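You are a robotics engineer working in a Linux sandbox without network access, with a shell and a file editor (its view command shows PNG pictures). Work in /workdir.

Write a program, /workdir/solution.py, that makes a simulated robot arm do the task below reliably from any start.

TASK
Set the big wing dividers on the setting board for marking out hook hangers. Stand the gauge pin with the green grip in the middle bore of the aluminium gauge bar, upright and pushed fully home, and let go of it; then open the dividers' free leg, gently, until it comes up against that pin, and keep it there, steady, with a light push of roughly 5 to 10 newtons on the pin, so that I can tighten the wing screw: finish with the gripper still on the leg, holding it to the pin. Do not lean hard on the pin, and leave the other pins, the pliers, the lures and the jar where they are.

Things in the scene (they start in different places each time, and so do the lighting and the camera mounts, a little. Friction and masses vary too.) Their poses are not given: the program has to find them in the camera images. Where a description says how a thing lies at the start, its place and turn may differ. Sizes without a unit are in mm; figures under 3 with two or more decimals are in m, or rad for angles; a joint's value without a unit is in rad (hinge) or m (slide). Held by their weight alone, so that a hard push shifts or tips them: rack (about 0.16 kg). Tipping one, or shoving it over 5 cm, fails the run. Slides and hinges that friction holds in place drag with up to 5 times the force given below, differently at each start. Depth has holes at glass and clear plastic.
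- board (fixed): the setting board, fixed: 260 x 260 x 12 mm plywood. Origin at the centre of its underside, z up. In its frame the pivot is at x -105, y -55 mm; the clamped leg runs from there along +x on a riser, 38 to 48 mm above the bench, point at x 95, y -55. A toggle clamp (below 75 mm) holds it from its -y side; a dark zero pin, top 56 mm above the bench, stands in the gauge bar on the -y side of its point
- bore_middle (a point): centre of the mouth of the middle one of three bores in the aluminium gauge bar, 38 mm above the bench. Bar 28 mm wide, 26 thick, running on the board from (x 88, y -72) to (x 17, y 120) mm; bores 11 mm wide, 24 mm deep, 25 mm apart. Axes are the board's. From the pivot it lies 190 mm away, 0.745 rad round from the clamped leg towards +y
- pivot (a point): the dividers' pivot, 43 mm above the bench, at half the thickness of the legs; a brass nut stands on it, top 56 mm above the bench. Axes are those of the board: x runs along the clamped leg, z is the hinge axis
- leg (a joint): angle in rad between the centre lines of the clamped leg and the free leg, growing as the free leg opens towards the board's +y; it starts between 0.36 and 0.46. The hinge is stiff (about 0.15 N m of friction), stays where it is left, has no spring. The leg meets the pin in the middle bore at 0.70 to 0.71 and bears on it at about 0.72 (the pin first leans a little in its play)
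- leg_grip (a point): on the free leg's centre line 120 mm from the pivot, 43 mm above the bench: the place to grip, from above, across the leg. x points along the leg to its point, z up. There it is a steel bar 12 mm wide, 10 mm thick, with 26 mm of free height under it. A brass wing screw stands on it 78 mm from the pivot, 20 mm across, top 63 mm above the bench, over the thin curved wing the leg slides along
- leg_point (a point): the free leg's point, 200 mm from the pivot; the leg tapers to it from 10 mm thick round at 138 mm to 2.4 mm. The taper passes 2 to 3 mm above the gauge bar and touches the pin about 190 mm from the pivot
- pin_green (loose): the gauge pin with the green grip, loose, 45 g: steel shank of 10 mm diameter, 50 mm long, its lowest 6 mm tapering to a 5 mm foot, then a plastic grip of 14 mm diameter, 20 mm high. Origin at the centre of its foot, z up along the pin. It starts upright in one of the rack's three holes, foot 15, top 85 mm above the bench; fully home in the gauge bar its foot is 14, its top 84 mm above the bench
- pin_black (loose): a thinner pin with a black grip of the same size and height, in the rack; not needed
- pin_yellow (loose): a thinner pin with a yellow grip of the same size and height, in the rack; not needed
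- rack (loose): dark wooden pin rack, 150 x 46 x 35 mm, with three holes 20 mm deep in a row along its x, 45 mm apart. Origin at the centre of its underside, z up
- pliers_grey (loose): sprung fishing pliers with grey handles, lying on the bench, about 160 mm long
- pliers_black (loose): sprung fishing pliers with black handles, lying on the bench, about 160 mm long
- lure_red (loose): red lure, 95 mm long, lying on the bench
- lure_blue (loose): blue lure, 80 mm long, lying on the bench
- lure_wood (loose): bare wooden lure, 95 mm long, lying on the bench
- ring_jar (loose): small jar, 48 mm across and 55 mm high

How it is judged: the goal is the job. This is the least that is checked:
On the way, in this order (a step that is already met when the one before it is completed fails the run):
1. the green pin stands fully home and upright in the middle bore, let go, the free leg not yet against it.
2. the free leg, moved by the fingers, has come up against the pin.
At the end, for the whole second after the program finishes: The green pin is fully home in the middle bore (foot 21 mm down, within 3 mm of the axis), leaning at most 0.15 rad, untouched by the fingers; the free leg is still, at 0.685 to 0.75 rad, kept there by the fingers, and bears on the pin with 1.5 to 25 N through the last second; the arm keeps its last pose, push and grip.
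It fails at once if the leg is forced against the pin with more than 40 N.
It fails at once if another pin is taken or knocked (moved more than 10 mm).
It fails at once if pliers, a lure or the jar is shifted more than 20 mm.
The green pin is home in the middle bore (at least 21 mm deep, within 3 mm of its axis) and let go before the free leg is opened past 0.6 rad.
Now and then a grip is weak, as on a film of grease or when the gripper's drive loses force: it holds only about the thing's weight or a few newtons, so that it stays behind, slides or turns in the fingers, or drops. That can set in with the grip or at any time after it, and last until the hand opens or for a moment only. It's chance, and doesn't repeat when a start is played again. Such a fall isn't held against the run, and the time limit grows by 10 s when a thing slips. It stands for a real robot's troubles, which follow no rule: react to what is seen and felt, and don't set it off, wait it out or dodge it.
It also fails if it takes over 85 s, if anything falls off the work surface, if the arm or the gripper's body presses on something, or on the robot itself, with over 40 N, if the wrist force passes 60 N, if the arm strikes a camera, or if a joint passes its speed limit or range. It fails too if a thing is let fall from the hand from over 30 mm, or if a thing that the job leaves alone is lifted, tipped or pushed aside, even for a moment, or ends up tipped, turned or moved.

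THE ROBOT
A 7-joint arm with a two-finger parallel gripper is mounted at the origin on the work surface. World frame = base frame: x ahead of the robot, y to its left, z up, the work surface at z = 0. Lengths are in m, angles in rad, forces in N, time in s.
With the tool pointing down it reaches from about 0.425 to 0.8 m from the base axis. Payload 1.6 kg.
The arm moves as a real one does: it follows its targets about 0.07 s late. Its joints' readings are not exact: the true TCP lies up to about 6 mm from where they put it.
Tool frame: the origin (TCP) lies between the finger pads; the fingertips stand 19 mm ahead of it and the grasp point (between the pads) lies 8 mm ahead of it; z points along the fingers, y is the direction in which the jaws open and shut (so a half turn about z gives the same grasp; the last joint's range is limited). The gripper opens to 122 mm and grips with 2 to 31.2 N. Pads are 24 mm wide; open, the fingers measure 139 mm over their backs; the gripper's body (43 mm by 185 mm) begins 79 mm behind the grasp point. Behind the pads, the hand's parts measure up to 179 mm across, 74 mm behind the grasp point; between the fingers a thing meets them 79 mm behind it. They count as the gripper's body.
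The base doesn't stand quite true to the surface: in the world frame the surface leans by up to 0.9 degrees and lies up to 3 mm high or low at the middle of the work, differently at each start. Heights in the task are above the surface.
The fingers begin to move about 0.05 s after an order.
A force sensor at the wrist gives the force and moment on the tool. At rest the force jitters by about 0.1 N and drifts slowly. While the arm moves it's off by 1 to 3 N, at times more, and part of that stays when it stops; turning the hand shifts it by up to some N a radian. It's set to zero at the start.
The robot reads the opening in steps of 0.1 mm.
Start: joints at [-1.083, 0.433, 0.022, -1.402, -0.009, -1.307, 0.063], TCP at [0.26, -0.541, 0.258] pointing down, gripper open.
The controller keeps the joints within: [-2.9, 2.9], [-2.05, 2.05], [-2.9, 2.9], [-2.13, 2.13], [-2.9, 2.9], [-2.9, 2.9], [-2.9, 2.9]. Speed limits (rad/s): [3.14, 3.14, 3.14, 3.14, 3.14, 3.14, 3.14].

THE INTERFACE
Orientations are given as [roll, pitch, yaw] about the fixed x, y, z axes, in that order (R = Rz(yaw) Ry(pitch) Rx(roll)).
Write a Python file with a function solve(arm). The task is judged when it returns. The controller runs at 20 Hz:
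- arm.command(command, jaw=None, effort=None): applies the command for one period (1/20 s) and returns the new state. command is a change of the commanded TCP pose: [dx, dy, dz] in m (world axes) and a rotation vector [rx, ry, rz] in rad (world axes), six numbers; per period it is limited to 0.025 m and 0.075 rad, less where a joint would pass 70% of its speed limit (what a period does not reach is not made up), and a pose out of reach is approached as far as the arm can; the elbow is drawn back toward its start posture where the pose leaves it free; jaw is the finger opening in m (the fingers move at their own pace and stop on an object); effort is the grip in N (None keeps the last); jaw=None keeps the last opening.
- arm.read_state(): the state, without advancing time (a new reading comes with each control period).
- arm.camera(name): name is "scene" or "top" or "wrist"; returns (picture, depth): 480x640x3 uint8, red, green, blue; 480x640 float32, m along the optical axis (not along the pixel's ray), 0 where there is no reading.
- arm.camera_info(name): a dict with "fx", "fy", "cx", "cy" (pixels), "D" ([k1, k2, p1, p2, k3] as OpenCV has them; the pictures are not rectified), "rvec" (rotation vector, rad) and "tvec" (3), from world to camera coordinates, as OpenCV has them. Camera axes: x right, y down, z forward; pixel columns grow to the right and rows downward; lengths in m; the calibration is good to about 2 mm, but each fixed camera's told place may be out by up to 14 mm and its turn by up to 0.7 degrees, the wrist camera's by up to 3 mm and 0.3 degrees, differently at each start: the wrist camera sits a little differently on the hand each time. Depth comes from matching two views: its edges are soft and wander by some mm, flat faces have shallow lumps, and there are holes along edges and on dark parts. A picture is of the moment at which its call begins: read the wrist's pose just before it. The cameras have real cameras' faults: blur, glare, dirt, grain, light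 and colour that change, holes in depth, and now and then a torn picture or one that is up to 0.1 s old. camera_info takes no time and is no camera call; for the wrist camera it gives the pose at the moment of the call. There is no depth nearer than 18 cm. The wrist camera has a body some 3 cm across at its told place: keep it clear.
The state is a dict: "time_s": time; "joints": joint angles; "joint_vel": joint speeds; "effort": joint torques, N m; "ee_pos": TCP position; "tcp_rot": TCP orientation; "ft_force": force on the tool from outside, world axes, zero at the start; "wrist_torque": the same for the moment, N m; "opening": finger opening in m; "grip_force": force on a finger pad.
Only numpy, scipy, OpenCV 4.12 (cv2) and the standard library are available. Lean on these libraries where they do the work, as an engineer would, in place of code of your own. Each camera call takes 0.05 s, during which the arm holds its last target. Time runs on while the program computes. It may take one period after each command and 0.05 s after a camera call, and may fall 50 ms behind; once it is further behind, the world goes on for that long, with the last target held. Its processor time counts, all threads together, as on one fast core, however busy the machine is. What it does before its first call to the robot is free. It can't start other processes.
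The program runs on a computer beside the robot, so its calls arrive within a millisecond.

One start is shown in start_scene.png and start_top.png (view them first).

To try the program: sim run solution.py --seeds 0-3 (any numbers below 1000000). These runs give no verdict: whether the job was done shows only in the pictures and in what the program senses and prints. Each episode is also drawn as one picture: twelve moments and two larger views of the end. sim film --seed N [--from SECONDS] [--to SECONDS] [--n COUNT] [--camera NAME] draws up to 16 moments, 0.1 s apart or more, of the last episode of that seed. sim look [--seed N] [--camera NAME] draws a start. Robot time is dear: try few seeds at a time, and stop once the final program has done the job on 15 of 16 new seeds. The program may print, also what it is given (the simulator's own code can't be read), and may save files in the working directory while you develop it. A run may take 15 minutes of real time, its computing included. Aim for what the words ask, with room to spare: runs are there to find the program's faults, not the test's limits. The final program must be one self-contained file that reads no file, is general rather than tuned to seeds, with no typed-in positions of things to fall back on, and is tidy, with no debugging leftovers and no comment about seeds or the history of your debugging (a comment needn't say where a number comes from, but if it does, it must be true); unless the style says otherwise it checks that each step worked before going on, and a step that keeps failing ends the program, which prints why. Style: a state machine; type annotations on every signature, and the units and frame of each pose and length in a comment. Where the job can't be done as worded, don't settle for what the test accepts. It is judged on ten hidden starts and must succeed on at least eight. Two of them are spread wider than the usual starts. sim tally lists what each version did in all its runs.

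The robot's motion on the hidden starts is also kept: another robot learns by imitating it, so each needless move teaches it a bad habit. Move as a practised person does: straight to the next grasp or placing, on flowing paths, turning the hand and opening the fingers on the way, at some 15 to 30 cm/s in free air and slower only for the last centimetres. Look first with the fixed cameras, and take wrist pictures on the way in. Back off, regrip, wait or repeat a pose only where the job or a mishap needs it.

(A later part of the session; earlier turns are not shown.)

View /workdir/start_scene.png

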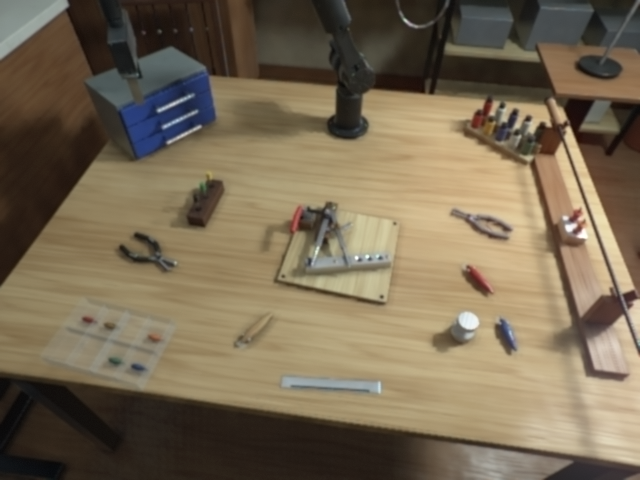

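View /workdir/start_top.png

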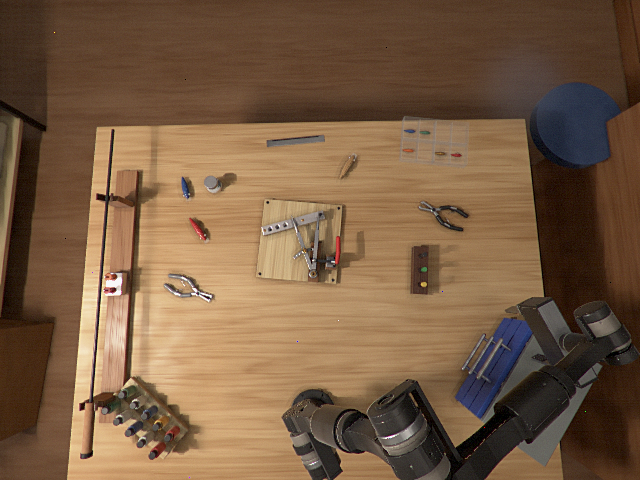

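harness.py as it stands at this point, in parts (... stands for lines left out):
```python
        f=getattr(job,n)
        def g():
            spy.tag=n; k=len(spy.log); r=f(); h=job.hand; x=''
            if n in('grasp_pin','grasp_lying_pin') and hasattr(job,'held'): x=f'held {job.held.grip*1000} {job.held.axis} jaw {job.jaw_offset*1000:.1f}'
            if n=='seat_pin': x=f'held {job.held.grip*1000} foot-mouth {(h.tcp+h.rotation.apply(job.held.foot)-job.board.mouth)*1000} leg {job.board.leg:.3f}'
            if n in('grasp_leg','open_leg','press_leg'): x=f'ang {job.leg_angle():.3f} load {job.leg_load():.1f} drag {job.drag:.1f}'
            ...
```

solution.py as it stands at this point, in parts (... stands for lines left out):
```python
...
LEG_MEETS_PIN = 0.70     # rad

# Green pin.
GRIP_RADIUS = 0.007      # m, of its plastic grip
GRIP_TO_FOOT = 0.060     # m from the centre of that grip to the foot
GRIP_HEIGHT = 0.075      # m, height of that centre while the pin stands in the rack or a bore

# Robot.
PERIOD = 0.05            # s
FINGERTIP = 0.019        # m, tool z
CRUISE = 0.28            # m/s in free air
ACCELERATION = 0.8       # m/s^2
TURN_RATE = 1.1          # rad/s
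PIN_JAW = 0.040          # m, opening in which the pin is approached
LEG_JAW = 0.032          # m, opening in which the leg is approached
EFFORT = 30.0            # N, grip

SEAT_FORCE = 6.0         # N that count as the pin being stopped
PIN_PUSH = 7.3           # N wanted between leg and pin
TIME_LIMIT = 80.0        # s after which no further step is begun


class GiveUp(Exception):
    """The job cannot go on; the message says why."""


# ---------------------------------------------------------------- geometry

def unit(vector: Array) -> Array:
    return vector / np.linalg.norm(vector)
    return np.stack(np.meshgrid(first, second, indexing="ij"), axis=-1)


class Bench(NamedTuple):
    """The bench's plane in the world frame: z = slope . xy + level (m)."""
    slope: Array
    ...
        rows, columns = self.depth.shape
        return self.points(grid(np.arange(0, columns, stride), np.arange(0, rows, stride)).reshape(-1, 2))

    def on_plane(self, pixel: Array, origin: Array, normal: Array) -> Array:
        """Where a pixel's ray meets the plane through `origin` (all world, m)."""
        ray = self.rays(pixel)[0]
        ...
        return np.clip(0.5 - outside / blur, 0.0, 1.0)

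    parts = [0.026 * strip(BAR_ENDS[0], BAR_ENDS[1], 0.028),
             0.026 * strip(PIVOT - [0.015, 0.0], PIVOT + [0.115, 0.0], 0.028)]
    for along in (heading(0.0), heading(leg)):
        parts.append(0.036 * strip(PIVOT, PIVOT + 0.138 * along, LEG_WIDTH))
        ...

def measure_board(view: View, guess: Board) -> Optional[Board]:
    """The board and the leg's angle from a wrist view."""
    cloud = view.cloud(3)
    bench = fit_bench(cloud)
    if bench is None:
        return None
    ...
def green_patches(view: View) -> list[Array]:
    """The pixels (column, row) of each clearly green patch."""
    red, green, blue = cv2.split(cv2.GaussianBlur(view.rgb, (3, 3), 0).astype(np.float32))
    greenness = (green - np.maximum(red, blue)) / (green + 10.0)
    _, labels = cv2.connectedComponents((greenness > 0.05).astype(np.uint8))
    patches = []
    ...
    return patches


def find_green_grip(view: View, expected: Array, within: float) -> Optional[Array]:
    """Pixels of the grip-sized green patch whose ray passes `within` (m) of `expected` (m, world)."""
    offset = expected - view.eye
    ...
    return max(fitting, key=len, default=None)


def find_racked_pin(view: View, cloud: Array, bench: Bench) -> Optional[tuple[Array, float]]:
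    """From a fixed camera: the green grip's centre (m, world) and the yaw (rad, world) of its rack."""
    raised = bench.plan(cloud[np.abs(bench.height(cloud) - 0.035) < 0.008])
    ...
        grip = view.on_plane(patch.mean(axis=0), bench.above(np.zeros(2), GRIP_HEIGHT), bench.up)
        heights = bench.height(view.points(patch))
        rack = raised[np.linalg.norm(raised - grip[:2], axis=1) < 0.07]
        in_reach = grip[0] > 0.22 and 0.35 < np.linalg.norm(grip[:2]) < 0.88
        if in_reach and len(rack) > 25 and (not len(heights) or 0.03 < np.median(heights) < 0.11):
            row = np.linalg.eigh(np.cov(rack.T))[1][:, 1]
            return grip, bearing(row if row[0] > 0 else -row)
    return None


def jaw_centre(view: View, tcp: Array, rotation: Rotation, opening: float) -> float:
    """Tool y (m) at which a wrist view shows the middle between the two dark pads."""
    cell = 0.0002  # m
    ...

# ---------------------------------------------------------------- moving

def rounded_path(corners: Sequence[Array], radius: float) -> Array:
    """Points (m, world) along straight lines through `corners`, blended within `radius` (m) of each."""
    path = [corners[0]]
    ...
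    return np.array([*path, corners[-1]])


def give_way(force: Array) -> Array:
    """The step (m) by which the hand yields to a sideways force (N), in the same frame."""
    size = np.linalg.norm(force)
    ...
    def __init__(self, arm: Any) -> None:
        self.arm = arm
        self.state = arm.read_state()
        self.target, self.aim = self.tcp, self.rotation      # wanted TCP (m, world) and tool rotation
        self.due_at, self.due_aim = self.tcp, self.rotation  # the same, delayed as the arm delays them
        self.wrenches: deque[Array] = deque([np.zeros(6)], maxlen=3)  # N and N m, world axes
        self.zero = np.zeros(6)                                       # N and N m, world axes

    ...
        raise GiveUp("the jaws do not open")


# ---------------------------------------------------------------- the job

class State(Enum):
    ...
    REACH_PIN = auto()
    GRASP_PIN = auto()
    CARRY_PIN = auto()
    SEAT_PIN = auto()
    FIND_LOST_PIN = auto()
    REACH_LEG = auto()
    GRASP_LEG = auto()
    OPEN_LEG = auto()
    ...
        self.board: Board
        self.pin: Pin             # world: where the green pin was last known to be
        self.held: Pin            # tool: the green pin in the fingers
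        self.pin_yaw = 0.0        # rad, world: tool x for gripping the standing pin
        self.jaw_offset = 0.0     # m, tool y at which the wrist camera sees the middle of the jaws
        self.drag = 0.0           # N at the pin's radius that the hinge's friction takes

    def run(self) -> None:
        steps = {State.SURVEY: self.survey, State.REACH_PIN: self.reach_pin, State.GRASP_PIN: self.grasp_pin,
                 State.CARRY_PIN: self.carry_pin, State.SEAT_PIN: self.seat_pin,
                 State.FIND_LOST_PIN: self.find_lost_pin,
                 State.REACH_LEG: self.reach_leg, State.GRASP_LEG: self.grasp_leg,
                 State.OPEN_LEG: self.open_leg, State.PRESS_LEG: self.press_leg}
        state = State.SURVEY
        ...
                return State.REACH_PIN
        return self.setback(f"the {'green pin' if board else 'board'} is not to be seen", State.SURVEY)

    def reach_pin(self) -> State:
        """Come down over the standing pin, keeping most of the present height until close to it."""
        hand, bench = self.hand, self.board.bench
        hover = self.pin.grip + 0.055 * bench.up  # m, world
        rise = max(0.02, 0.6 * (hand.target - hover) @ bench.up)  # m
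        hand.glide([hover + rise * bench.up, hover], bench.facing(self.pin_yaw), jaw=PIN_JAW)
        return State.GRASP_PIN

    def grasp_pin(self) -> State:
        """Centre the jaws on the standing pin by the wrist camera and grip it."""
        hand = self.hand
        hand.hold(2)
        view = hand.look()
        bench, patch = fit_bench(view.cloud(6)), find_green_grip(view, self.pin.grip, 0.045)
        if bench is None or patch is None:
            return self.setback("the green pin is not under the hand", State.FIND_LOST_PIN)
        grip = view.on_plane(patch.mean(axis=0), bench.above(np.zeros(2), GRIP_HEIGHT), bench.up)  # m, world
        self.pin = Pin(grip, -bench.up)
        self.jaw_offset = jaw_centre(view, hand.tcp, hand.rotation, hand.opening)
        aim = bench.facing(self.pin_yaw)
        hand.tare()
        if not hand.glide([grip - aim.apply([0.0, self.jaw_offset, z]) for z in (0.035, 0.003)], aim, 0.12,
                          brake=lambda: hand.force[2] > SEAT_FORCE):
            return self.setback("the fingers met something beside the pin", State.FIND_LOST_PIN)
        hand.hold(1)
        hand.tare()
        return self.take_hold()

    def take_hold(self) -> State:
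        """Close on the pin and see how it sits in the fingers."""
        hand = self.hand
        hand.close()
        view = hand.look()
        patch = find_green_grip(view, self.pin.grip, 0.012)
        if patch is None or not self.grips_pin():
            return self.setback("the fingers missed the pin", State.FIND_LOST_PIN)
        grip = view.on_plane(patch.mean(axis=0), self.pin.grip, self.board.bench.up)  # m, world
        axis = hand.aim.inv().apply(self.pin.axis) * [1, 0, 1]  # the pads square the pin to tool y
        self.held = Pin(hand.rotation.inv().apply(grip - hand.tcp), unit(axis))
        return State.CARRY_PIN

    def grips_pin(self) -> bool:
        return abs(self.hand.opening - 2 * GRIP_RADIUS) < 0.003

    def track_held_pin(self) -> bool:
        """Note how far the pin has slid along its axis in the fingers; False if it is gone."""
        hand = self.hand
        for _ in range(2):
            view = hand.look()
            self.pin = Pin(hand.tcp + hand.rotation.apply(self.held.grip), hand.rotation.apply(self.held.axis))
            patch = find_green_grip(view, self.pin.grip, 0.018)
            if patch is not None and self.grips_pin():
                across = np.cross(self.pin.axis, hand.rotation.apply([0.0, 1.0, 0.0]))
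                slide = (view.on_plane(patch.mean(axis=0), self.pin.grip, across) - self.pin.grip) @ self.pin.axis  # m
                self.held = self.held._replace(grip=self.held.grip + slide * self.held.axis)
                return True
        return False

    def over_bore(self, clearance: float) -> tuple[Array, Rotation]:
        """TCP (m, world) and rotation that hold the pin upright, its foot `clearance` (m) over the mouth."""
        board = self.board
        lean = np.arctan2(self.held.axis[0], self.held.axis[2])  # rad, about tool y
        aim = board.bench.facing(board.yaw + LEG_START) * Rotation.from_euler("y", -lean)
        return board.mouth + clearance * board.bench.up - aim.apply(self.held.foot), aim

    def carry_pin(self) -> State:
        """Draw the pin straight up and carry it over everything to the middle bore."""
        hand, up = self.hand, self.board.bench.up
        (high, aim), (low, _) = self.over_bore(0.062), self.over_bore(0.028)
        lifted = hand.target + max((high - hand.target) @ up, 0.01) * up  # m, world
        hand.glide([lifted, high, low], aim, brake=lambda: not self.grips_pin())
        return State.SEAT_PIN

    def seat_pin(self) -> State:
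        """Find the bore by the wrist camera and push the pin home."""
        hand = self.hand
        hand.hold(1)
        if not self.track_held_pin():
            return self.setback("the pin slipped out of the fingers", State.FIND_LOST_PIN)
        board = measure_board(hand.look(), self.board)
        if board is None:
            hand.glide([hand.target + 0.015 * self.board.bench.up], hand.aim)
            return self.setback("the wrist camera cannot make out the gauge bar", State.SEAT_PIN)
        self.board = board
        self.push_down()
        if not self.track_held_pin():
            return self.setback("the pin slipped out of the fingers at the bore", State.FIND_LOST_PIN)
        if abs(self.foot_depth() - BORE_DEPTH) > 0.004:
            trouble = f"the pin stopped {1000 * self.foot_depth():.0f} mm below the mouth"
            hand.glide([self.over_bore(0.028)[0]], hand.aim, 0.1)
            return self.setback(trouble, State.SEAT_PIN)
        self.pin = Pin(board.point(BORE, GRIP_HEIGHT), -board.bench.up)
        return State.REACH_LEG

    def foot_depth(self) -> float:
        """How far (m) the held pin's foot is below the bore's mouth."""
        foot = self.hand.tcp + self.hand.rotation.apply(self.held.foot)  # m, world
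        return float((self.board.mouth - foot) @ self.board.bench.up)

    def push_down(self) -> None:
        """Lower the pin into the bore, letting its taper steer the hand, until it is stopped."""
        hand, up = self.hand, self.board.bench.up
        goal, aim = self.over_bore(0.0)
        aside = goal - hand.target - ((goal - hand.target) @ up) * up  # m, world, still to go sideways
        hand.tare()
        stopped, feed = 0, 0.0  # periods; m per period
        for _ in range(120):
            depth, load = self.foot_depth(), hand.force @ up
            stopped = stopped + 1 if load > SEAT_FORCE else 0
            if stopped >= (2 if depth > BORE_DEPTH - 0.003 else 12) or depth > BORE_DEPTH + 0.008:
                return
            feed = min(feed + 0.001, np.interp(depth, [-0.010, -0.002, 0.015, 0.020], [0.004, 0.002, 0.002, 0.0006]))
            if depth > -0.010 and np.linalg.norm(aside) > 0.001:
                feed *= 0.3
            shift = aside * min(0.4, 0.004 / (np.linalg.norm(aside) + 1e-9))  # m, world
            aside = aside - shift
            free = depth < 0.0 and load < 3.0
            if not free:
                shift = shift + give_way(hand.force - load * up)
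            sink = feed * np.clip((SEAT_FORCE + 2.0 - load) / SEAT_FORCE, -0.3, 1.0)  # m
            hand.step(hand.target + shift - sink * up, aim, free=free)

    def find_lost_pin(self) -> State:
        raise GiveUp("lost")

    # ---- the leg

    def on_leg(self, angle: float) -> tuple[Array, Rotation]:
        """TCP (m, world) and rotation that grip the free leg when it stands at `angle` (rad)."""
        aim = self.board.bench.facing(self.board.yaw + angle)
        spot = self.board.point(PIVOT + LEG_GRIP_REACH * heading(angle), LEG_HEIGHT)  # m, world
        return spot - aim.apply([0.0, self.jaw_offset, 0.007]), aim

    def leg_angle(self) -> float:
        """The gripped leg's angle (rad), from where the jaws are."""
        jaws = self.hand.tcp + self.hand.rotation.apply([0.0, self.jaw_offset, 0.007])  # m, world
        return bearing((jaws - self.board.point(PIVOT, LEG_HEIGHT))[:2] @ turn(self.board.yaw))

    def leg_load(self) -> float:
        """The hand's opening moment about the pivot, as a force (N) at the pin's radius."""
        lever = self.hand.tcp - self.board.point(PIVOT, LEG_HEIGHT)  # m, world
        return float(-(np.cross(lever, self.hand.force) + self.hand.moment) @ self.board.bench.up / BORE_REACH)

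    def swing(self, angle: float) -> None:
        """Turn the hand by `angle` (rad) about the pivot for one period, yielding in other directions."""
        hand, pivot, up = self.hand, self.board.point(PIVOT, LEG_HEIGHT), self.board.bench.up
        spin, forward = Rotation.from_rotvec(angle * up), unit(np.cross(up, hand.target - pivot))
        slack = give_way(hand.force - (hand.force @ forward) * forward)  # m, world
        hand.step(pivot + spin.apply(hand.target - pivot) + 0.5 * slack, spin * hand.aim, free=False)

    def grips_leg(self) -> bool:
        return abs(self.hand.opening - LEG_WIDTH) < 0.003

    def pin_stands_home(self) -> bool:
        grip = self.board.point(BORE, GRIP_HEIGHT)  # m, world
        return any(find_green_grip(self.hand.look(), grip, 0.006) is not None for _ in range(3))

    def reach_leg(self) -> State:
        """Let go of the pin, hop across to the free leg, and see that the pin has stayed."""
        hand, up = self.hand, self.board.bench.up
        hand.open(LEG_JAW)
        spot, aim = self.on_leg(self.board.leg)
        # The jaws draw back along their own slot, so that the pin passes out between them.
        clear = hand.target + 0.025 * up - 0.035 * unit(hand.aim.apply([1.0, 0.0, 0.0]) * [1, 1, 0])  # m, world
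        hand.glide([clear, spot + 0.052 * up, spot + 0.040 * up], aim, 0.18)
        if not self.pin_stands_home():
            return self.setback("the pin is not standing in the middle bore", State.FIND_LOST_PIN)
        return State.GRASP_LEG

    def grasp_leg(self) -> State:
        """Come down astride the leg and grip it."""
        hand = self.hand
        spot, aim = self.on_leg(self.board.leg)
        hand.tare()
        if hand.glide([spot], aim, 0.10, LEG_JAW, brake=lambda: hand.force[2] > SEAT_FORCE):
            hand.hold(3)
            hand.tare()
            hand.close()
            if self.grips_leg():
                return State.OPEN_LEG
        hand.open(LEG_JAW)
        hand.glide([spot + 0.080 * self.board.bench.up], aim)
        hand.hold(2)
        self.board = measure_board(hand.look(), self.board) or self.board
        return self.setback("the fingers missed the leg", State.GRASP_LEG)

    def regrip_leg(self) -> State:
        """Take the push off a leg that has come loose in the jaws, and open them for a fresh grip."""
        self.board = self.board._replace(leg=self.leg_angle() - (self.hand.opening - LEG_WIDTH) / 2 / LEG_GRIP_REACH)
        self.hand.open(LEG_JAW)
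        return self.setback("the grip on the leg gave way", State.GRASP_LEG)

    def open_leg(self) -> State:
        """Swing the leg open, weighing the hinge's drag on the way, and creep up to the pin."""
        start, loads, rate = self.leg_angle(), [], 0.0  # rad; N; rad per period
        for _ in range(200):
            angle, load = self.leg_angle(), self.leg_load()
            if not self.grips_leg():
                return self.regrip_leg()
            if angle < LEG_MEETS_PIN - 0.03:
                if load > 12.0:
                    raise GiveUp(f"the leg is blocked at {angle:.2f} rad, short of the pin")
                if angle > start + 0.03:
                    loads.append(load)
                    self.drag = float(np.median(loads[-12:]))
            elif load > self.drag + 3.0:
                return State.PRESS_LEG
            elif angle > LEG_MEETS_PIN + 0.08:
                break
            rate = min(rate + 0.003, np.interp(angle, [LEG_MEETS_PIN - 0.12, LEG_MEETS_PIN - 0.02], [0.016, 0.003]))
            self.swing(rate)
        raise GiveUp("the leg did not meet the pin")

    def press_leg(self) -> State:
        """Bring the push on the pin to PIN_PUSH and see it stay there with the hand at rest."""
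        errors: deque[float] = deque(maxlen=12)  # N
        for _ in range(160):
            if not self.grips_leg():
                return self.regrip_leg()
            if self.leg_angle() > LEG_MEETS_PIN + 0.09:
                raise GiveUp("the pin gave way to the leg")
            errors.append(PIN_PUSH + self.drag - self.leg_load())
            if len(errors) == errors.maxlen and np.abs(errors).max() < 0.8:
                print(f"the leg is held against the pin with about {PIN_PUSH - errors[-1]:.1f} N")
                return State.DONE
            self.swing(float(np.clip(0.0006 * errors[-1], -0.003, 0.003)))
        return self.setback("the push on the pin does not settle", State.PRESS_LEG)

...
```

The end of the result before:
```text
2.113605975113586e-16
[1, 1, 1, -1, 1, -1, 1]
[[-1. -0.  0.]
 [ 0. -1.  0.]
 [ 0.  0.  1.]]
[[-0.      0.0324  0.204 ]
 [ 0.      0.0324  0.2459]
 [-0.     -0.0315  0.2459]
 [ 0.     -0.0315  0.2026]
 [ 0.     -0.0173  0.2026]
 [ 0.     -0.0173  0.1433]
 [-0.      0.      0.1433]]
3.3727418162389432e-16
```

```bash
cd /workdir; python3 - <<'E'
s=open('solution.py').read()
def rep(a,b):
    global s
    assert s.count(a)==1,a
    s=s.replace(a,b)
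def between(a,b,new):
    global s
    i=s.index(a);j=s.index(b,i);s=s[:i]+new+s[j:]
between('# Robot.','SEAT_FORCE =','''# Robot.
PERIOD = 0.05            # s
HOME = np.array([0.26, -0.541, 0.258])                      # m, world: the commanded TCP at the start
HOME_AIM = Rotation.from_euler("xyz", [np.pi, 0.0, -1.122])  # and the commanded tool rotation
SHOULDER = np.array([0.0, 0.0, 0.204])                      # m, world
WRIST = np.array([0.0, 0.0, -0.287])                        # m, tool
PEAK_SPEED = 0.34        # m/s at the middle of a stroke in free air
PEAK_ACCELERATION = 0.9  # m/s^2
PEAK_TURN_RATE = 1.2     # rad/s
PIN_JAW = 0.040          # m, opening in which the standing pin is approached
LEG_JAW = 0.032          # m, opening in which the leg or the fallen pin is approached
EFFORT = 30.0            # N, grip
# Boxes (m, tool x, |y|, z; least and greatest corner) round fingers at LEG_JAW, body, camera and wrist.
HAND_BOXES = np.array([[[-0.011, 0.013, -0.025], [0.011, 0.026, 0.017]],
                       [[-0.016, 0.000, -0.060], [0.016, 0.034, -0.025]],
                       [[-0.030, 0.000, -0.140], [0.030, 0.100, -0.060]],
                       [[0.000, 0.000, -0.165], [0.095, 0.032, -0.108]],
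                       [[-0.050, 0.000, -0.330], [0.050, 0.050, -0.140]]])

''')
rep('''GRIP_TO_FOOT =''','''GRIP_TO_RIM = 0.010      # m from the centre of that grip to its rim on the shank's side
GRIP_TO_FOOT =''')
rep('''GRIP_RADIUS = 0.007 ''','''SHANK_RADIUS = 0.005     # m
GRIP_RADIUS = 0.007 ''')
rep("PIVOT + [0.115, 0.0], 0.028)","PIVOT + [0.100, 0.0], 0.032)")
rep('''    def on_plane(''','''    def drop_smears(self) -> None:
        """Forget the depth that is smeared across steps, where it belongs to neither surface."""
        square = np.ones((3, 3), np.uint8)
        nearest = cv2.erode(np.where(self.depth > 0, self.depth, np.float32(9.0)), square)  # m
        self.depth = np.where(cv2.dilate(self.depth, square) - nearest < 0.010, self.depth, np.float32(0.0))

    def on_plane(''')
rep('''    cloud = view.cloud(3)
''','''    view.drop_smears()
    cloud = view.cloud(3)
''')
rep("(green + 10.0)","(green + 6.0)")
rep('''def jaw_centre(''','''def find_stray_grip(view: View, bench: Bench, last_seen: Array) -> Optional[Array]:
    """Centre (m, world) of the green grip, at whatever height, nearest to `last_seen` (m, world)."""
    found = []
    for patch in green_patches(view):
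        points = view.points(patch)
        if len(points) < 3:
            continue
        height = max(np.percentile(bench.height(points), 85) - GRIP_RADIUS, GRIP_RADIUS)  # m
        grip = view.on_plane(patch.mean(axis=0), bench.above(np.zeros(2), height), bench.up)
        if in_reach(grip) and height < 0.11 and grip_sized(view, patch, grip):
            found.append(grip)
    return min(found, key=lambda grip: np.linalg.norm(grip - last_seen), default=None)


def find_shank(cloud: Array, bench: Bench, grip: Array) -> Optional[Array]:
    """Unit direction (world) in which the shank of the fallen pin leaves its `grip` (m, world)."""
    distance = np.linalg.norm(cloud - grip, axis=1)  # m
    offsets = cloud[(distance > 0.012) & (distance < 0.056) & (bench.height(cloud) > 0.003)] - grip  # m, world axes
    offsets = offsets[::len(offsets) // 2500 + 1]

    def support(axis: Array) -> int:
        """Points on the upper side of a shank along `axis`, less those just outside it."""
        along = offsets @ axis
        radial = offsets - np.outer(along, axis)
        gap = np.linalg.norm(radial[(along > 0.012) & (radial @ bench.up > 0.001)], axis=1) - SHANK_RADIUS  # m
        return int(np.sum(np.abs(gap) < 0.0013) - np.sum((gap > 0.002) & (gap < 0.006)))

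    angles, axis = np.zeros(2), np.zeros(3)  # rad: bearing and elevation
    for spread, step in (((np.pi, 0.9), 0.07), ((0.08, 0.08), 0.01)):
        trials = angles + grid(*(np.arange(-half, half, step) for half in spread)).reshape(-1, 2)
        axes = np.column_stack([(heading(trials[:, 0]) * np.cos(trials[:, 1])).T, np.sin(trials[:, 1])])
        best = np.argmax([support(trial) for trial in axes])
        angles, axis = trials[best], axes[best]
    return axis if support(axis) >= 25 else None


def jaw_centre(''')
between('def find_green_grip(','def find_racked_pin','''def grip_sized(view: View, patch: Array, place: Array) -> bool:
    """Whether a patch has about the pixels that the grip would cover at `place` (m, world)."""
    radius = GRIP_RADIUS * view.matrix[0, 0] / (view.rotation[2] @ (place - view.eye))  # pixels
    return 0.4 < len(patch) / (np.pi * radius ** 2) < 6.0


def find_green_grip(view: View, expected: Array, within: float) -> Optional[Array]:
    """Pixels of the grip-sized green patch whose ray passes `within` (m) of `expected` (m, world)."""
    fitting = [patch for patch in green_patches(view) if grip_sized(view, patch, expected)
               and np.linalg.norm(np.cross(unit(view.rays(patch.mean(axis=0))[0]), expected - view.eye)) < within]
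    return max(fitting, key=len, default=None)


''')
rep('''        in_reach = grip[0] > 0.22 and 0.35 < np.linalg.norm(grip[:2]) < 0.88
        if in_reach and''','''        if in_reach(grip) and''')
rep('''class Bench(''','''def in_reach(point: Array) -> bool:
    """Whether a point (m, world) lies in the part of the bench that the hand can work on."""
    return bool(point[0] > 0.22 and 0.33 < np.linalg.norm(point[:2]) < 0.87)


class Bench(''')
between('def rounded_path','def give_way','''def ease(share: Array) -> Array:
    """Minimum-jerk progress, 0 to 1, at a share of a stroke's duration."""
    share = np.clip(share, 0.0, 1.0)
    return share ** 3 * (10.0 - 15.0 * share + 6.0 * share ** 2)


def wind(tcp: Array, rotation: Rotation) -> float:
    """How far (rad) the hand at `tcp` (m, world) is turned from facing away from the base."""
    side = rotation.apply([0.0, 1.0, 0.0])
    return bearing(side[:2] @ turn(bearing(tcp) - np.pi / 2))


def attainable(tcp: Array, rotation: Rotation) -> bool:
    """Whether elbow and last joint stay well in range with the tool at `tcp` (m, world)."""
    stretch = np.linalg.norm(tcp + rotation.apply(WRIST) - SHOULDER)  # m
    return bool(0.46 < stretch < 0.86 and abs(wind(tcp, rotation)) < 2.1)


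def obstructs(cloud: Array, tcp: Array, rotation: Rotation) -> int:
    """How many world points (m) the hand would touch at `tcp` (m, world)."""
    local = rotation.inv().apply(cloud - tcp)  # m, tool
    local[:, 1] = np.abs(local[:, 1])
    return sum(int(((local > least) & (local < greatest)).all(axis=1).sum()) for least, greatest in HAND_BOXES)


''')
between('        self.target, self.aim = self.tcp','        self.wrenches:','''        self.target, self.aim = HOME, HOME_AIM                        # commanded TCP (m, world) and rotation
''')
between('    def step(','# ---------------------------------------------------------------- the job','''    def step(self, target: Array, aim: Rotation, jaw: Optional[float] = None) -> None:
        """One period towards `target` (m, world) and `aim`, with the jaws going to `jaw` (m)."""
        change = np.concatenate([target - self.target, (aim * self.aim.inv()).as_rotvec()])
        self.state = self.arm.command(change, jaw=jaw, effort=EFFORT)
        self.wrenches.append(np.concatenate([self.state["ft_force"], self.state["wrist_torque"]]))
        self.target, self.aim = target, aim
        if np.linalg.norm(self.force) > 35.0:
            raise GiveUp("the hand ran into something")
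        if np.linalg.norm(self.target - self.tcp) > 0.08:
            raise GiveUp("the arm cannot follow its path")

    def glide(self, corners: Sequence[Array], aim: Rotation, speed: float = PEAK_SPEED,
              jaw: Optional[float] = None, brake: Optional[Callable[[], bool]] = None) -> bool:
        """Flow past `corners` (m, world) in overlapping strokes that peak at `speed` (m/s).

        The hand turns to `aim` during the widest stroke. Gives False if `brake` called for an early stop.
        """
        strokes = np.diff([self.target, *corners], axis=0)  # m, world
        lengths = np.linalg.norm(strokes, axis=1)           # m
        widest = int(np.argmax(np.linalg.norm(strokes[:, :2], axis=1)))
        # The turn about the vertical goes the way round that keeps the last joint in range.
        start = self.aim
        yaw = wind(corners[-1], aim) + bearing(corners[-1]) - wind(self.target, start) - bearing(self.target)  # rad
        tilt = ((Rotation.from_euler("z", yaw) * start).inv() * aim).as_rotvec()                         # rad, tool
        spans = np.maximum(1.875 * lengths / speed, np.sqrt(5.8 * lengths / PEAK_ACCELERATION)).clip(0.3)  # s
        spans[widest] = max(spans[widest], 1.875 * np.hypot(yaw, np.linalg.norm(tilt)) / PEAK_TURN_RATE)
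        begins = np.append(0.0, np.cumsum(spans[:-1] - np.minimum(0.6 * spans[:-1], 0.85 * spans[1:])))  # s
        for now in np.arange(PERIOD, (begins + spans).max() + PERIOD / 2, PERIOD):
            done = ease((now - begins) / spans)
            stride = corners[-1] - (1.0 - done) @ strokes - self.target  # m, world
            turned = Rotation.from_euler("z", done[widest] * yaw) * start * Rotation.from_rotvec(done[widest] * tilt)
            self.step(self.target + stride, turned, jaw)
            if brake is not None and brake():
                for fading in (0.75, 0.5, 0.25) if not self.bumps() else (-1.0,):
                    self.step(self.target + fading * stride, self.aim)
                return False
        return True

    def bumps(self) -> bool:
        """Whether something pushes the hand up."""
        return bool(self.force[2] > SEAT_FORCE)

    def settle(self, tolerance: float) -> None:
        """Give sticking joints a moment to bring the TCP within `tolerance` (m) of its target."""
        for _ in range(8):
            before = self.tcp
            self.step(self.target, self.aim)
            if np.linalg.norm(self.tcp - self.target) < tolerance and np.linalg.norm(self.tcp - before) < 0.0007:
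                return

    def close(self) -> None:
        """Shut the jaws until they stop, yielding sideways to what they meet."""
        self.tare()
        for period in range(30):
            before = self.opening
            self.step(self.target + give_way(self.force * [1, 1, 0]), self.aim, 0.0)
            if period >= 4 and before - self.opening < 0.0002:
                return

    def release(self, jaw: float) -> None:
        """Take any push off what is held, start opening to `jaw` (m) and return once the pads are clear."""
        strain = self.target - self.tcp if np.linalg.norm(self.force) > 4.0 else np.zeros(3)  # m, world
        for period in range(20):
            self.step(self.target - strain * (0.5 if period < 2 else 0.0), self.aim, jaw)
            if period >= 2 and self.opening > jaw - 0.008:
                return
        raise GiveUp("the jaws do not open")


''')
rep('''    SEAT_PIN = auto()
    FIND_LOST_PIN = auto()
''','''    SIGHT_BORE = auto()
    SEAT_PIN = auto()
    FIND_LOST_PIN = auto()
    INSPECT_PIN = auto()
    PICK_UP_PIN = auto()
''')
rep('''State.SEAT_PIN: self.seat_pin,
                 State.FIND_LOST_PIN: self.find_lost_pin,
''','''State.SIGHT_BORE: self.sight_bore, State.SEAT_PIN: self.seat_pin,
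                 State.FIND_LOST_PIN: self.find_lost_pin, State.INSPECT_PIN: self.inspect_pin,
                 State.PICK_UP_PIN: self.pick_up_pin,
''')
rep('''        self.pin_yaw = 0.0 ''','''        self.perch: Array         # m, world: where its grip was when it last stood upright
        self.around = np.zeros((0, 3))  # m, world: points on the things round the fallen pin
        self.pin_yaw = 0.0 ''')
between('    def reach_pin','    # ---- the leg','''    def reach_pin(self) -> State:
        """Come down over the standing pin, keeping most of the present height until close to it."""
        hand, bench = self.hand, self.board.bench
        self.perch = self.pin.grip
        hover = self.perch + 0.055 * bench.up  # m, world
        rise = max(0.0, 0.6 * (hand.target - hover) @ bench.up)  # m
        hand.glide([hover + rise * bench.up, hover], bench.facing(self.pin_yaw), jaw=PIN_JAW)
        return State.GRASP_PIN

    def grasp_pin(self) -> State:
        """Centre the jaws on the standing pin by the wrist camera and grip it."""
        hand = self.hand
        hand.settle(0.005)
        view = hand.look()
        bench, patch = fit_bench(view.cloud(6)), find_green_grip(view, self.pin.grip, 0.045)
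        if bench is None or patch is None:
            return self.setback("the green pin is not under the hand", State.FIND_LOST_PIN)
        grip = view.on_plane(patch.mean(axis=0), bench.above(np.zeros(2), GRIP_HEIGHT), bench.up)  # m, world
        if not self.visits[State.FIND_LOST_PIN]:
            # The fixed camera misplaces the board much as it misplaced the pin.
            self.board = self.board._replace(bench=bench, centre=self.board.centre + (grip - self.pin.grip)[:2])
        self.pin, self.perch = Pin(grip, -bench.up), grip
        self.jaw_offset = jaw_centre(view, hand.tcp, hand.rotation, hand.opening)
        aim = bench.facing(self.pin_yaw)
        spot = grip - aim.apply([0.0, self.jaw_offset, 0.003])  # m, world
        hand.tare()
        if not hand.glide([spot + 0.040 * bench.up, spot], aim, 0.13, brake=hand.bumps):
            return self.setback("the fingers met something beside the pin", State.FIND_LOST_PIN)
        return self.take_hold()

    def take_hold(self) -> State:
        """Close on the pin and note how it sits in the fingers."""
        hand = self.hand
        hand.settle(0.002)
        hand.close()
        if self.pin_gone():
            return self.setback("the fingers missed the pin", State.FIND_LOST_PIN)
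        # The pads centre the pin and square it to tool y.
        grip = hand.rotation.inv().apply(self.pin.grip - hand.tcp) * [1, 0, 1] + [0.0, self.jaw_offset, 0.0]  # m, tool
        self.held = Pin(grip, unit(hand.rotation.inv().apply(self.pin.axis) * [1, 0, 1]))
        in_bore = np.linalg.norm((self.pin.foot - self.board.mouth)[:2]) < 0.008 and self.foot_depth() > 0.005
        return State.SEAT_PIN if in_bore else State.CARRY_PIN

    def pin_gone(self) -> bool:
        return not 0.008 < self.hand.opening < 0.018

    def track_held_pin(self) -> bool:
        """Note how far the pin has slid along its axis in the fingers; False if it is gone."""
        hand = self.hand
        view = hand.look()
        self.pin = Pin(hand.tcp + hand.rotation.apply(self.held.grip), hand.rotation.apply(self.held.axis))
        if self.pin_gone():
            return False
        patch = find_green_grip(view, self.pin.grip, 0.018)
        if patch is not None:
            # The top of the grip lies in the hand's shadow, so its rim on the shank's side is measured.
            front = np.cross(hand.rotation.apply([0.0, 1.0, 0.0]), self.pin.axis)
            rim_pixel = [patch[:, 0].mean(), np.sort(patch[:, 1])[3] - 0.5]
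            rim = view.on_plane(rim_pixel, self.pin.grip + GRIP_RADIUS * front, front)  # m, world
            slide = (rim - self.pin.grip) @ self.pin.axis - GRIP_TO_RIM  # m
            print(f"slide {slide*1000:.1f}")
            if abs(slide) > 0.004 and self.held.axis[2] > 0.95:
                self.held = self.held._replace(grip=self.held.grip + slide * self.held.axis)
        return True

    def over_bore(self, clearance: float) -> tuple[Array, Rotation]:
        """TCP (m, world) and rotation that hold the pin upright, its foot `clearance` (m) over the mouth."""
        board = self.board
        lean = Rotation.from_euler("y", -np.arctan2(self.held.axis[0], self.held.axis[2]))
        aims = [board.bench.facing(board.yaw + LEG_START + swing) * lean for swing in (0.0, -0.7, 0.7, -1.4, 1.4, -1.8)]
        aim = next((aim for aim in aims if attainable(board.mouth - aim.apply(self.held.foot), aim)), aims[0])
        return board.mouth + clearance * board.bench.up - aim.apply(self.held.foot), aim

    def foot_depth(self) -> float:
        """How far (m) the held pin's foot is below the bore's mouth."""
        return float(self.foot_to_mouth() @ self.board.bench.up)

    def foot_to_mouth(self) -> Array:
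        """From the held pin's foot to the bore's mouth (m, world axes)."""
        return self.board.mouth - self.hand.tcp - self.hand.rotation.apply(self.held.foot)

    def carry_pin(self) -> State:
        """Draw the pin straight up and carry it over everything to the middle bore."""
        hand, up = self.hand, self.board.bench.up
        hover, aim = self.over_bore(0.028)
        high = hover + 0.034 * up  # m, world
        lifted = hand.target + max((high - hand.target) @ up, 0.01) * up  # m, world
        hand.glide([lifted, high, hover], aim, brake=self.pin_gone)
        if not self.track_held_pin():
            return self.setback("the pin slipped out of the fingers", State.FIND_LOST_PIN)
        return State.SIGHT_BORE

    def sight_bore(self) -> State:
        """Measure the bore and the dividers with the wrist camera."""
        hand = self.hand
        hand.settle(0.005)
        board = measure_board(hand.look(), self.board)
        if board is None:
            hand.glide([hand.target + 0.015 * self.board.bench.up], hand.aim)
            return self.setback("the wrist camera cannot make out the gauge bar", State.SIGHT_BORE)
        self.board = board
        hand.tare()
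        entry, aim = self.over_bore(0.008)
        hand.glide([entry], aim, 0.10, brake=hand.bumps)
        return State.SEAT_PIN

    def seat_pin(self) -> State:
        """Push the pin home, and tell by its depth whether it got there."""
        hand, board = self.hand, self.board
        self.push_down()
        if not self.track_held_pin():
            return self.setback("the pin slipped out of the fingers at the bore", State.FIND_LOST_PIN)
        depth = self.foot_depth()
        if depth > BORE_DEPTH - 0.003:
            self.pin = Pin(board.point(BORE, GRIP_HEIGHT), -board.bench.up)
            return State.REACH_LEG
        trouble = f"the pin stopped {1000 * depth:.0f} mm below the mouth"
        if depth > BORE_DEPTH / 2:  # it will stand by itself, and can be gripped afresh
            return self.setback(trouble, State.FIND_LOST_PIN)
        # The pin may have turned between the pads: try with the foot taken to be ahead, then behind.
        tries = self.visits[State.SEAT_PIN]
        self.held = self.held._replace(axis=Rotation.from_euler("y", -0.07 * tries * (-1) ** tries).apply(self.held.axis))
        hand.glide([hand.target + (depth + 0.028) * board.bench.up], hand.aim)
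        return self.setback(trouble, State.SIGHT_BORE)

    def push_down(self) -> None:
        """Lower the pin into the bore, letting its taper steer the hand, until it is stopped."""
        hand, up = self.hand, self.board.bench.up
        stopped, feed = 0, 0.0  # periods; m per period
        for period in range(120):
            depth, load = self.foot_depth(), hand.force @ up
            stopped = stopped + 1 if load > SEAT_FORCE else 0
            if stopped >= (1 if depth > BORE_DEPTH - 0.002 else 12) or depth > BORE_DEPTH + 0.006 or self.pin_gone():
                return
            feed = min(feed + 0.0008, np.interp(depth, [0.002, 0.008, 0.014, 0.019], [0.0016, 0.0025, 0.0025, 0.0009]))
            shift = give_way(hand.force - load * up)  # m, world
            aside = self.foot_to_mouth() - depth * up  # m, world
            if depth < 0.0 and load < 3.0 and np.linalg.norm(aside) > 0.002:
                feed = min(feed, 0.0004)
                shift = aside * (0.06 if period > 6 else 0.0)
            sink = feed * np.clip((SEAT_FORCE + 3.0 - load) / SEAT_FORCE, -0.3, 1.0)  # m
            hand.step(hand.target + shift - sink * up, hand.aim)

    # ---- a pin that has slipped

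    def find_lost_pin(self) -> State:
        """Back off and look for the pin: first where it could still be standing, then everywhere."""
        hand, bench = self.hand, self.board.bench
        hand.release(LEG_JAW)
        rise = 0.13 + 0.02 * (self.visits[State.FIND_LOST_PIN] - 1) - bench.height(hand.target)  # m
        hand.glide([hand.target + max(rise, 0.0) * bench.up], hand.aim)
        view = hand.look()
        for perch in (self.perch, self.board.point(BORE, GRIP_HEIGHT)):
            if np.linalg.norm((perch - hand.tcp)[:2]) < 0.05 and find_green_grip(view, perch, 0.006) is not None:
                self.pin = Pin(perch, -bench.up)
                return State.REACH_PIN
        for camera in ("wrist", "scene", "top"):
            view = hand.look(camera)
            grip = find_stray_grip(view, fit_bench(view.cloud(4)) or bench, self.pin.grip)
            if grip is not None:
                self.pin = self.pin._replace(grip=grip)
                return State.INSPECT_PIN
        hand.glide([bench.above(0.45 * unit(hand.target[:2]), 0.24)], bench.facing(bearing(hand.target)))
        return self.setback("the green pin is nowhere to be seen", State.FIND_LOST_PIN)

    def inspect_pin(self) -> State:
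        """Put the wrist camera over the stray pin and, once it lies still, measure how it lies."""
        hand, bench = self.hand, self.board.bench
        outward = bearing(self.pin.grip)  # rad, world
        reach = max(np.linalg.norm(self.pin.grip[:2]) - 0.07, 0.44)  # m
        lookout = bench.above(reach * heading(outward), max(0.13, bench.height(self.pin.grip) + 0.09))  # m, world
        hand.glide([lookout], bench.facing(outward), jaw=LEG_JAW)
        for _ in range(12):
            hand.glide([lookout], hand.aim)
            view = hand.look()
            bench = fit_bench(view.cloud(6)) or bench
            grip = find_stray_grip(view, bench, self.pin.grip)
            if grip is None:
                return self.setback("the green pin has rolled out of sight", State.FIND_LOST_PIN)
            moved, self.pin = np.linalg.norm(grip - self.pin.grip), Pin(grip, -bench.up)
            if moved < 0.001:
                break
        if moved >= 0.001 or np.linalg.norm((grip - view.eye)[:2]) > 0.12:
            return self.setback("the green pin has rolled on", State.INSPECT_PIN)
        if bench.height(grip) > GRIP_HEIGHT - 0.006:
            return State.REACH_PIN
        view.drop_smears()
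        cloud = view.cloud(1)
        axis = find_shank(cloud, bench, grip)
        if axis is None:
            return self.setback("the fallen pin's shank is not to be seen", State.INSPECT_PIN)
        self.pin, self.around = Pin(grip, axis), cloud[bench.height(cloud) > 0.004][::3]
        return State.PICK_UP_PIN

    def slanted_grasp(self) -> tuple[Array, Rotation]:
        """TCP (m, world) and rotation that grip the fallen pin aslant, so that the wrist can stand it up."""
        up, options = self.board.bench.up, []
        side = unit(np.cross(self.pin.axis, up))
        for lean in (0.8, 0.95, 0.65, 1.1, 0.5):  # rad between the fingers and the pin
            fingers = np.cos(lean) * self.pin.axis + np.sin(lean) * np.cross(self.pin.axis, side)
            for across in (side, -side):
                aim = Rotation.from_matrix(np.column_stack([np.cross(across, fingers), across, fingers]))
                # The pin goes into the pads' lowest corner, which stops just short of what it lies on.
                corner = np.sign(aim.inv().apply(-up)[0]) * 0.0045  # m, tool x
                spot = self.pin.grip - aim.apply([corner, self.jaw_offset, 0.0145])  # m, world
                if fingers @ up < -0.55 and attainable(spot, aim) and attainable(spot + 0.1 * up, aim):
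                    touched = max(obstructs(self.around, spot + lift * up, aim) for lift in (0.003, 0.02))
                    options.append((max(touched, 5), len(options), spot, aim))
        if not options or min(options)[0] > 12:
            raise GiveUp("the fallen pin lies where the fingers cannot get at it")
        return min(options)[2:]

    def pick_up_pin(self) -> State:
        """Lower the slanted fingers astride the fallen pin and grip it."""
        hand, up = self.hand, self.board.bench.up
        spot, aim = self.slanted_grasp()
        hand.glide([spot + 0.10 * up, spot + 0.025 * up], aim)
        hand.settle(0.002)
        hand.tare()
        hand.glide([spot], aim, 0.05, brake=hand.bumps)
        if (hand.tcp - spot) @ up > 0.006:
            return self.setback("the fingers met something beside the fallen pin", State.FIND_LOST_PIN)
        return self.take_hold()

''')
rep(", spin * hand.aim, free=False)",", spin * hand.aim)")
between('''        hand.open(LEG_JAW)
        spot, aim = self.on_leg''','        if not self.pin_stands_home','''        hand.release(LEG_JAW)
        spot, aim = self.on_leg(self.board.leg)
        hand.glide([hand.target + 0.045 * up, spot + 0.042 * up], aim, 0.25)
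''')
between('        if hand.glide([spot], aim, 0.10, LEG_JAW','        self.board = measure_board(hand.look(), self.board) or','''        if hand.glide([spot], aim, 0.11, LEG_JAW, brake=hand.bumps):
            hand.settle(0.002)
            hand.close()
            if self.grips_leg():
                return State.OPEN_LEG
        hand.release(LEG_JAW)
        hand.glide([spot + 0.080 * self.board.bench.up], aim)
        hand.settle(0.005)
''')
rep("self.hand.open(LEG_JAW)","self.hand.release(LEG_JAW)")
rep("0.0006 * errors[-1], -0.003, 0.003","0.0014 * errors[-1], -0.004, 0.004")
rep("[0.016, 0.003]","[0.018, 0.004]")
rep("deque(maxlen=12)","deque(maxlen=10)")
open('solution.py','w').write(s)
E
sed -i 's/,free=False//; s/grasp_lying_pin/pick_up_pin/' harness.py
cat > t2.py <<'E'
from solution import *
import pickle,glob,time
np.set_printoptions(precision=4,suppress=True,linewidth=150)
for f in sorted(glob.glob('d/p_*')):
    log,pics,b,B,pin=pickle.load(open(f,'rb')); G=Board(None,B[:2],B[2],B[3])
    for k,(s,i,im,d) in enumerate(pics):
        v=View(i,im,d);Rt=Rotation.from_euler('xyz',s['tcp_rot'])
        print(k,'jaw %.4f'%jaw_centre(v,s['ee_pos'],Rt,s['opening']),end=' ')
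        if k>=3:
            m=measure_board(v,G);print(m.mouth,np.array([m.yaw,m.leg,m.yaw+m.leg]))
E
python3 t2.py; cat solution.py harness.py > dev.py; sim run dev.py --seeds 0-2
```

```text
0 jaw 0.0018 1 jaw 0.0018 2 jaw 0.0000 3 jaw 0.0017 [0.6712 0.0422 0.0406] [-0.2287  0.4359  0.2072]
4 jaw 0.0017 [0.6715 0.042  0.0407] [-0.2291  0.4387  0.2097]
5 jaw 0.0017 [0.6713 0.0412 0.0407] [-0.2291  0.4456  0.2165]
6 jaw 0.0017 [0.6711 0.0416 0.0409] [-0.226  0.444  0.218]
0 jaw -0.0012 1 jaw 0.0000 2 jaw -0.0013 3 jaw -0.0012 [0.6349 0.2165 0.0352] [0.2414 0.3844 0.6258]
4 jaw -0.0012 [0.6357 0.2159 0.0354] [0.2384 0.3887 0.6271]
5 jaw -0.0012 [0.6355 0.2155 0.0353] [0.2366 0.397  0.6337]
6 jaw -0.0011 [0.635  0.2156 0.0355] [0.2384 0.3969 0.6353]
0 jaw 0.0013 1 jaw 0.0013 2 jaw 0.0012 3 jaw 0.0012 [0.5669 0.205  0.0386] [-0.1942  0.416   0.2218]
4 jaw 0.0013 [0.5669 0.2049 0.0386] [-0.1959  0.4165  0.2206]
5 jaw 0.0000 [0.5672 0.2042 0.0384] [-0.1942  0.4235  0.2294]
6 jaw 0.0000 [0.5661 0.2046 0.0384] [-0.1905  0.4175  0.227 ]
seed 0: ran (22.5 s)
  peaks (forces smoothed over 0.04 s; joint_speed as a share of its limit): {'wrist_N': 12.17, 'joint_speed': 0.17}
  printed:
    key 320143
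    3.70 grasp_pin F2.1 open 13.2 g30 held [0.975  1.7    2.0747] [0.0008 0.     1.    ] jaw 1.7
    slide -9.9
    slide 0.0
    the pin stopped 15 mm below the mouth; going to FIND_LOST_PIN
    8.25 seat_pin F13.7 open 13.2 g30 held [ 0.9669  1.7    -7.8138] foot-mouth [ -0.3917  -1.0294 -14.9074] leg 0.437
    9.05 find_lost_pin F10.3 open 32.0 g0 
    10.65 grasp_pin F1.6 open 13.2 g30 held [-0.0176  1.8     2.6606] [-0.0007 -0.      1.    ] jaw 1.8
    slide -8.2
    the pin stopped 15 mm below the mouth; going to FIND_LOST_PIN
    10.90 seat_pin F7.2 open 13.2 g30 held [-0.0121  1.8    -5.5701] foot-mouth [ -2.8125  -1.2259 -15.128 ] leg 0.437
    11.80 find_lost_pin F7.6 open 32.0 g0 
    13.50 grasp_pin F1.6 open 13.2 g30 held [0.0969 1.8    2.2401] [-0.0002 -0.      1.    ] jaw 1.8
    slide -6.7
    the pin stopped 17 mm below the mouth; going to FIND_LOST_PIN
    13.75 seat_pin F6.5 open 13.2 g30 held [ 0.0984  1.8    -4.4966] foot-mouth [ -1.7092  -1.0648 -16.6111] leg 0.437
    14.70 find_lost_pin F7.3 open 32.0 g0 
    16.50 grasp_pin F1.4 open 13.1 g30 held [0.1797 1.8    2.2269] [0.0002 0.     1.    ] jaw 1.8
    slide -6.9
    the pin stopped 17 mm below the mouth; going to FIND_LOST_PIN
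    16.75 seat_pin F6.4 open 13.1 g30 held [ 0.178   1.8    -4.6899] foot-mouth [ -1.499   -1.6264 -16.6192] leg 0.437
    17.80 find_lost_pin F7.3 open 32.0 g0 
    19.70 grasp_pin F1.6 open 13.2 g30 held [0.1294 1.8    2.2511] [-0.0002 -0.      1.    ] jaw 1.8
    slide -6.8
    the pin stopped 17 mm below the mouth; going to FIND_LOST_PIN
    19.95 seat_pin F6.8 open 13.2 g30 held [ 0.1305  1.8    -4.541 ] foot-mouth [ -1.6431  -0.8858 -16.5313] leg 0.437
    21.10 find_lost_pin F7.3 open 32.0 g0 
    STOPPED REACH_PIN was tried 5 times; last trouble: the pin stopped 17 mm below the mouth
seed 1: ran (16.31 s, 0.06 s of it while the program computed)
  peaks (forces smoothed over 0.04 s; joint_speed as a share of its limit): {'wrist_N': 17.56, 'joint_speed': 0.24}
  printed:
    key 35848
    4.06 grasp_pin F1.9 open 13.1 g30 held [ 0.5971 -0.4     2.5065] [ 0.0002 -0.      1.    ] jaw -0.4
    slide -1.1
    slide 0.4
    8.56 seat_pin F7.3 open 13.1 g30 held [ 0.5971 -0.4     2.5065] foot-mouth [  0.5012  -1.253  -24.0796] leg 0.379
    9.76 reach_leg F8.3 open 32.0 g0 
    10.86 grasp_leg F2.3 open 11.9 g30 ang 0.376 load -0.9 drag 0.0
    12.46 open_leg F8.9 open 11.9 g30 ang 0.697 load 6.9 drag 3.8
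    the leg is held against the pin with about 7.2 N
    13.86 press_leg F11.9 open 12.3 g31 ang 0.702 load 11.0 drag 3.8
    after [7.2475 0.7016] [8.437  0.7027]
seed 2: ran (16.0 s, 0.05 s of it while the program computed)
  peaks (forces smoothed over 0.04 s; joint_speed as a share of its limit): {'wrist_N': 11.8, 'joint_speed': 0.29}
  printed:
    key 444500
    3.55 grasp_pin F2.1 open 13.1 g30 held [1.0488 1.3    2.2486] [ 0.0006 -0.      1.    ] jaw 1.3
    slide -0.4
    8.55 seat_pin F8.9 open 13.1 g30 held [1.0488 1.3    2.2486] foot-mouth [ -0.7736  -1.1118 -24.0152] leg 0.416
    9.70 reach_leg F9.7 open 32.0 g0 
    10.75 grasp_leg F3.1 open 11.9 g30 ang 0.412 load -0.8 drag 0.0
    12.20 open_leg F11.1 open 11.9 g30 ang 0.701 load 5.4 drag 2.0
    the leg is held against the pin with about 6.9 N
    13.55 press_leg F11.8 open 12.0 g31 ang 0.705 load 8.9 drag 2.0
    after [6.9105 0.7055] [7.1529 0.7061]
seed 0 drawn, picture: /workdir/pics/film_11_0.png
seed 1 drawn, picture: /workdir/pics/film_11_1.png
seed 2 drawn, picture: /workdir/pics/film_11_2.png
3 run
```

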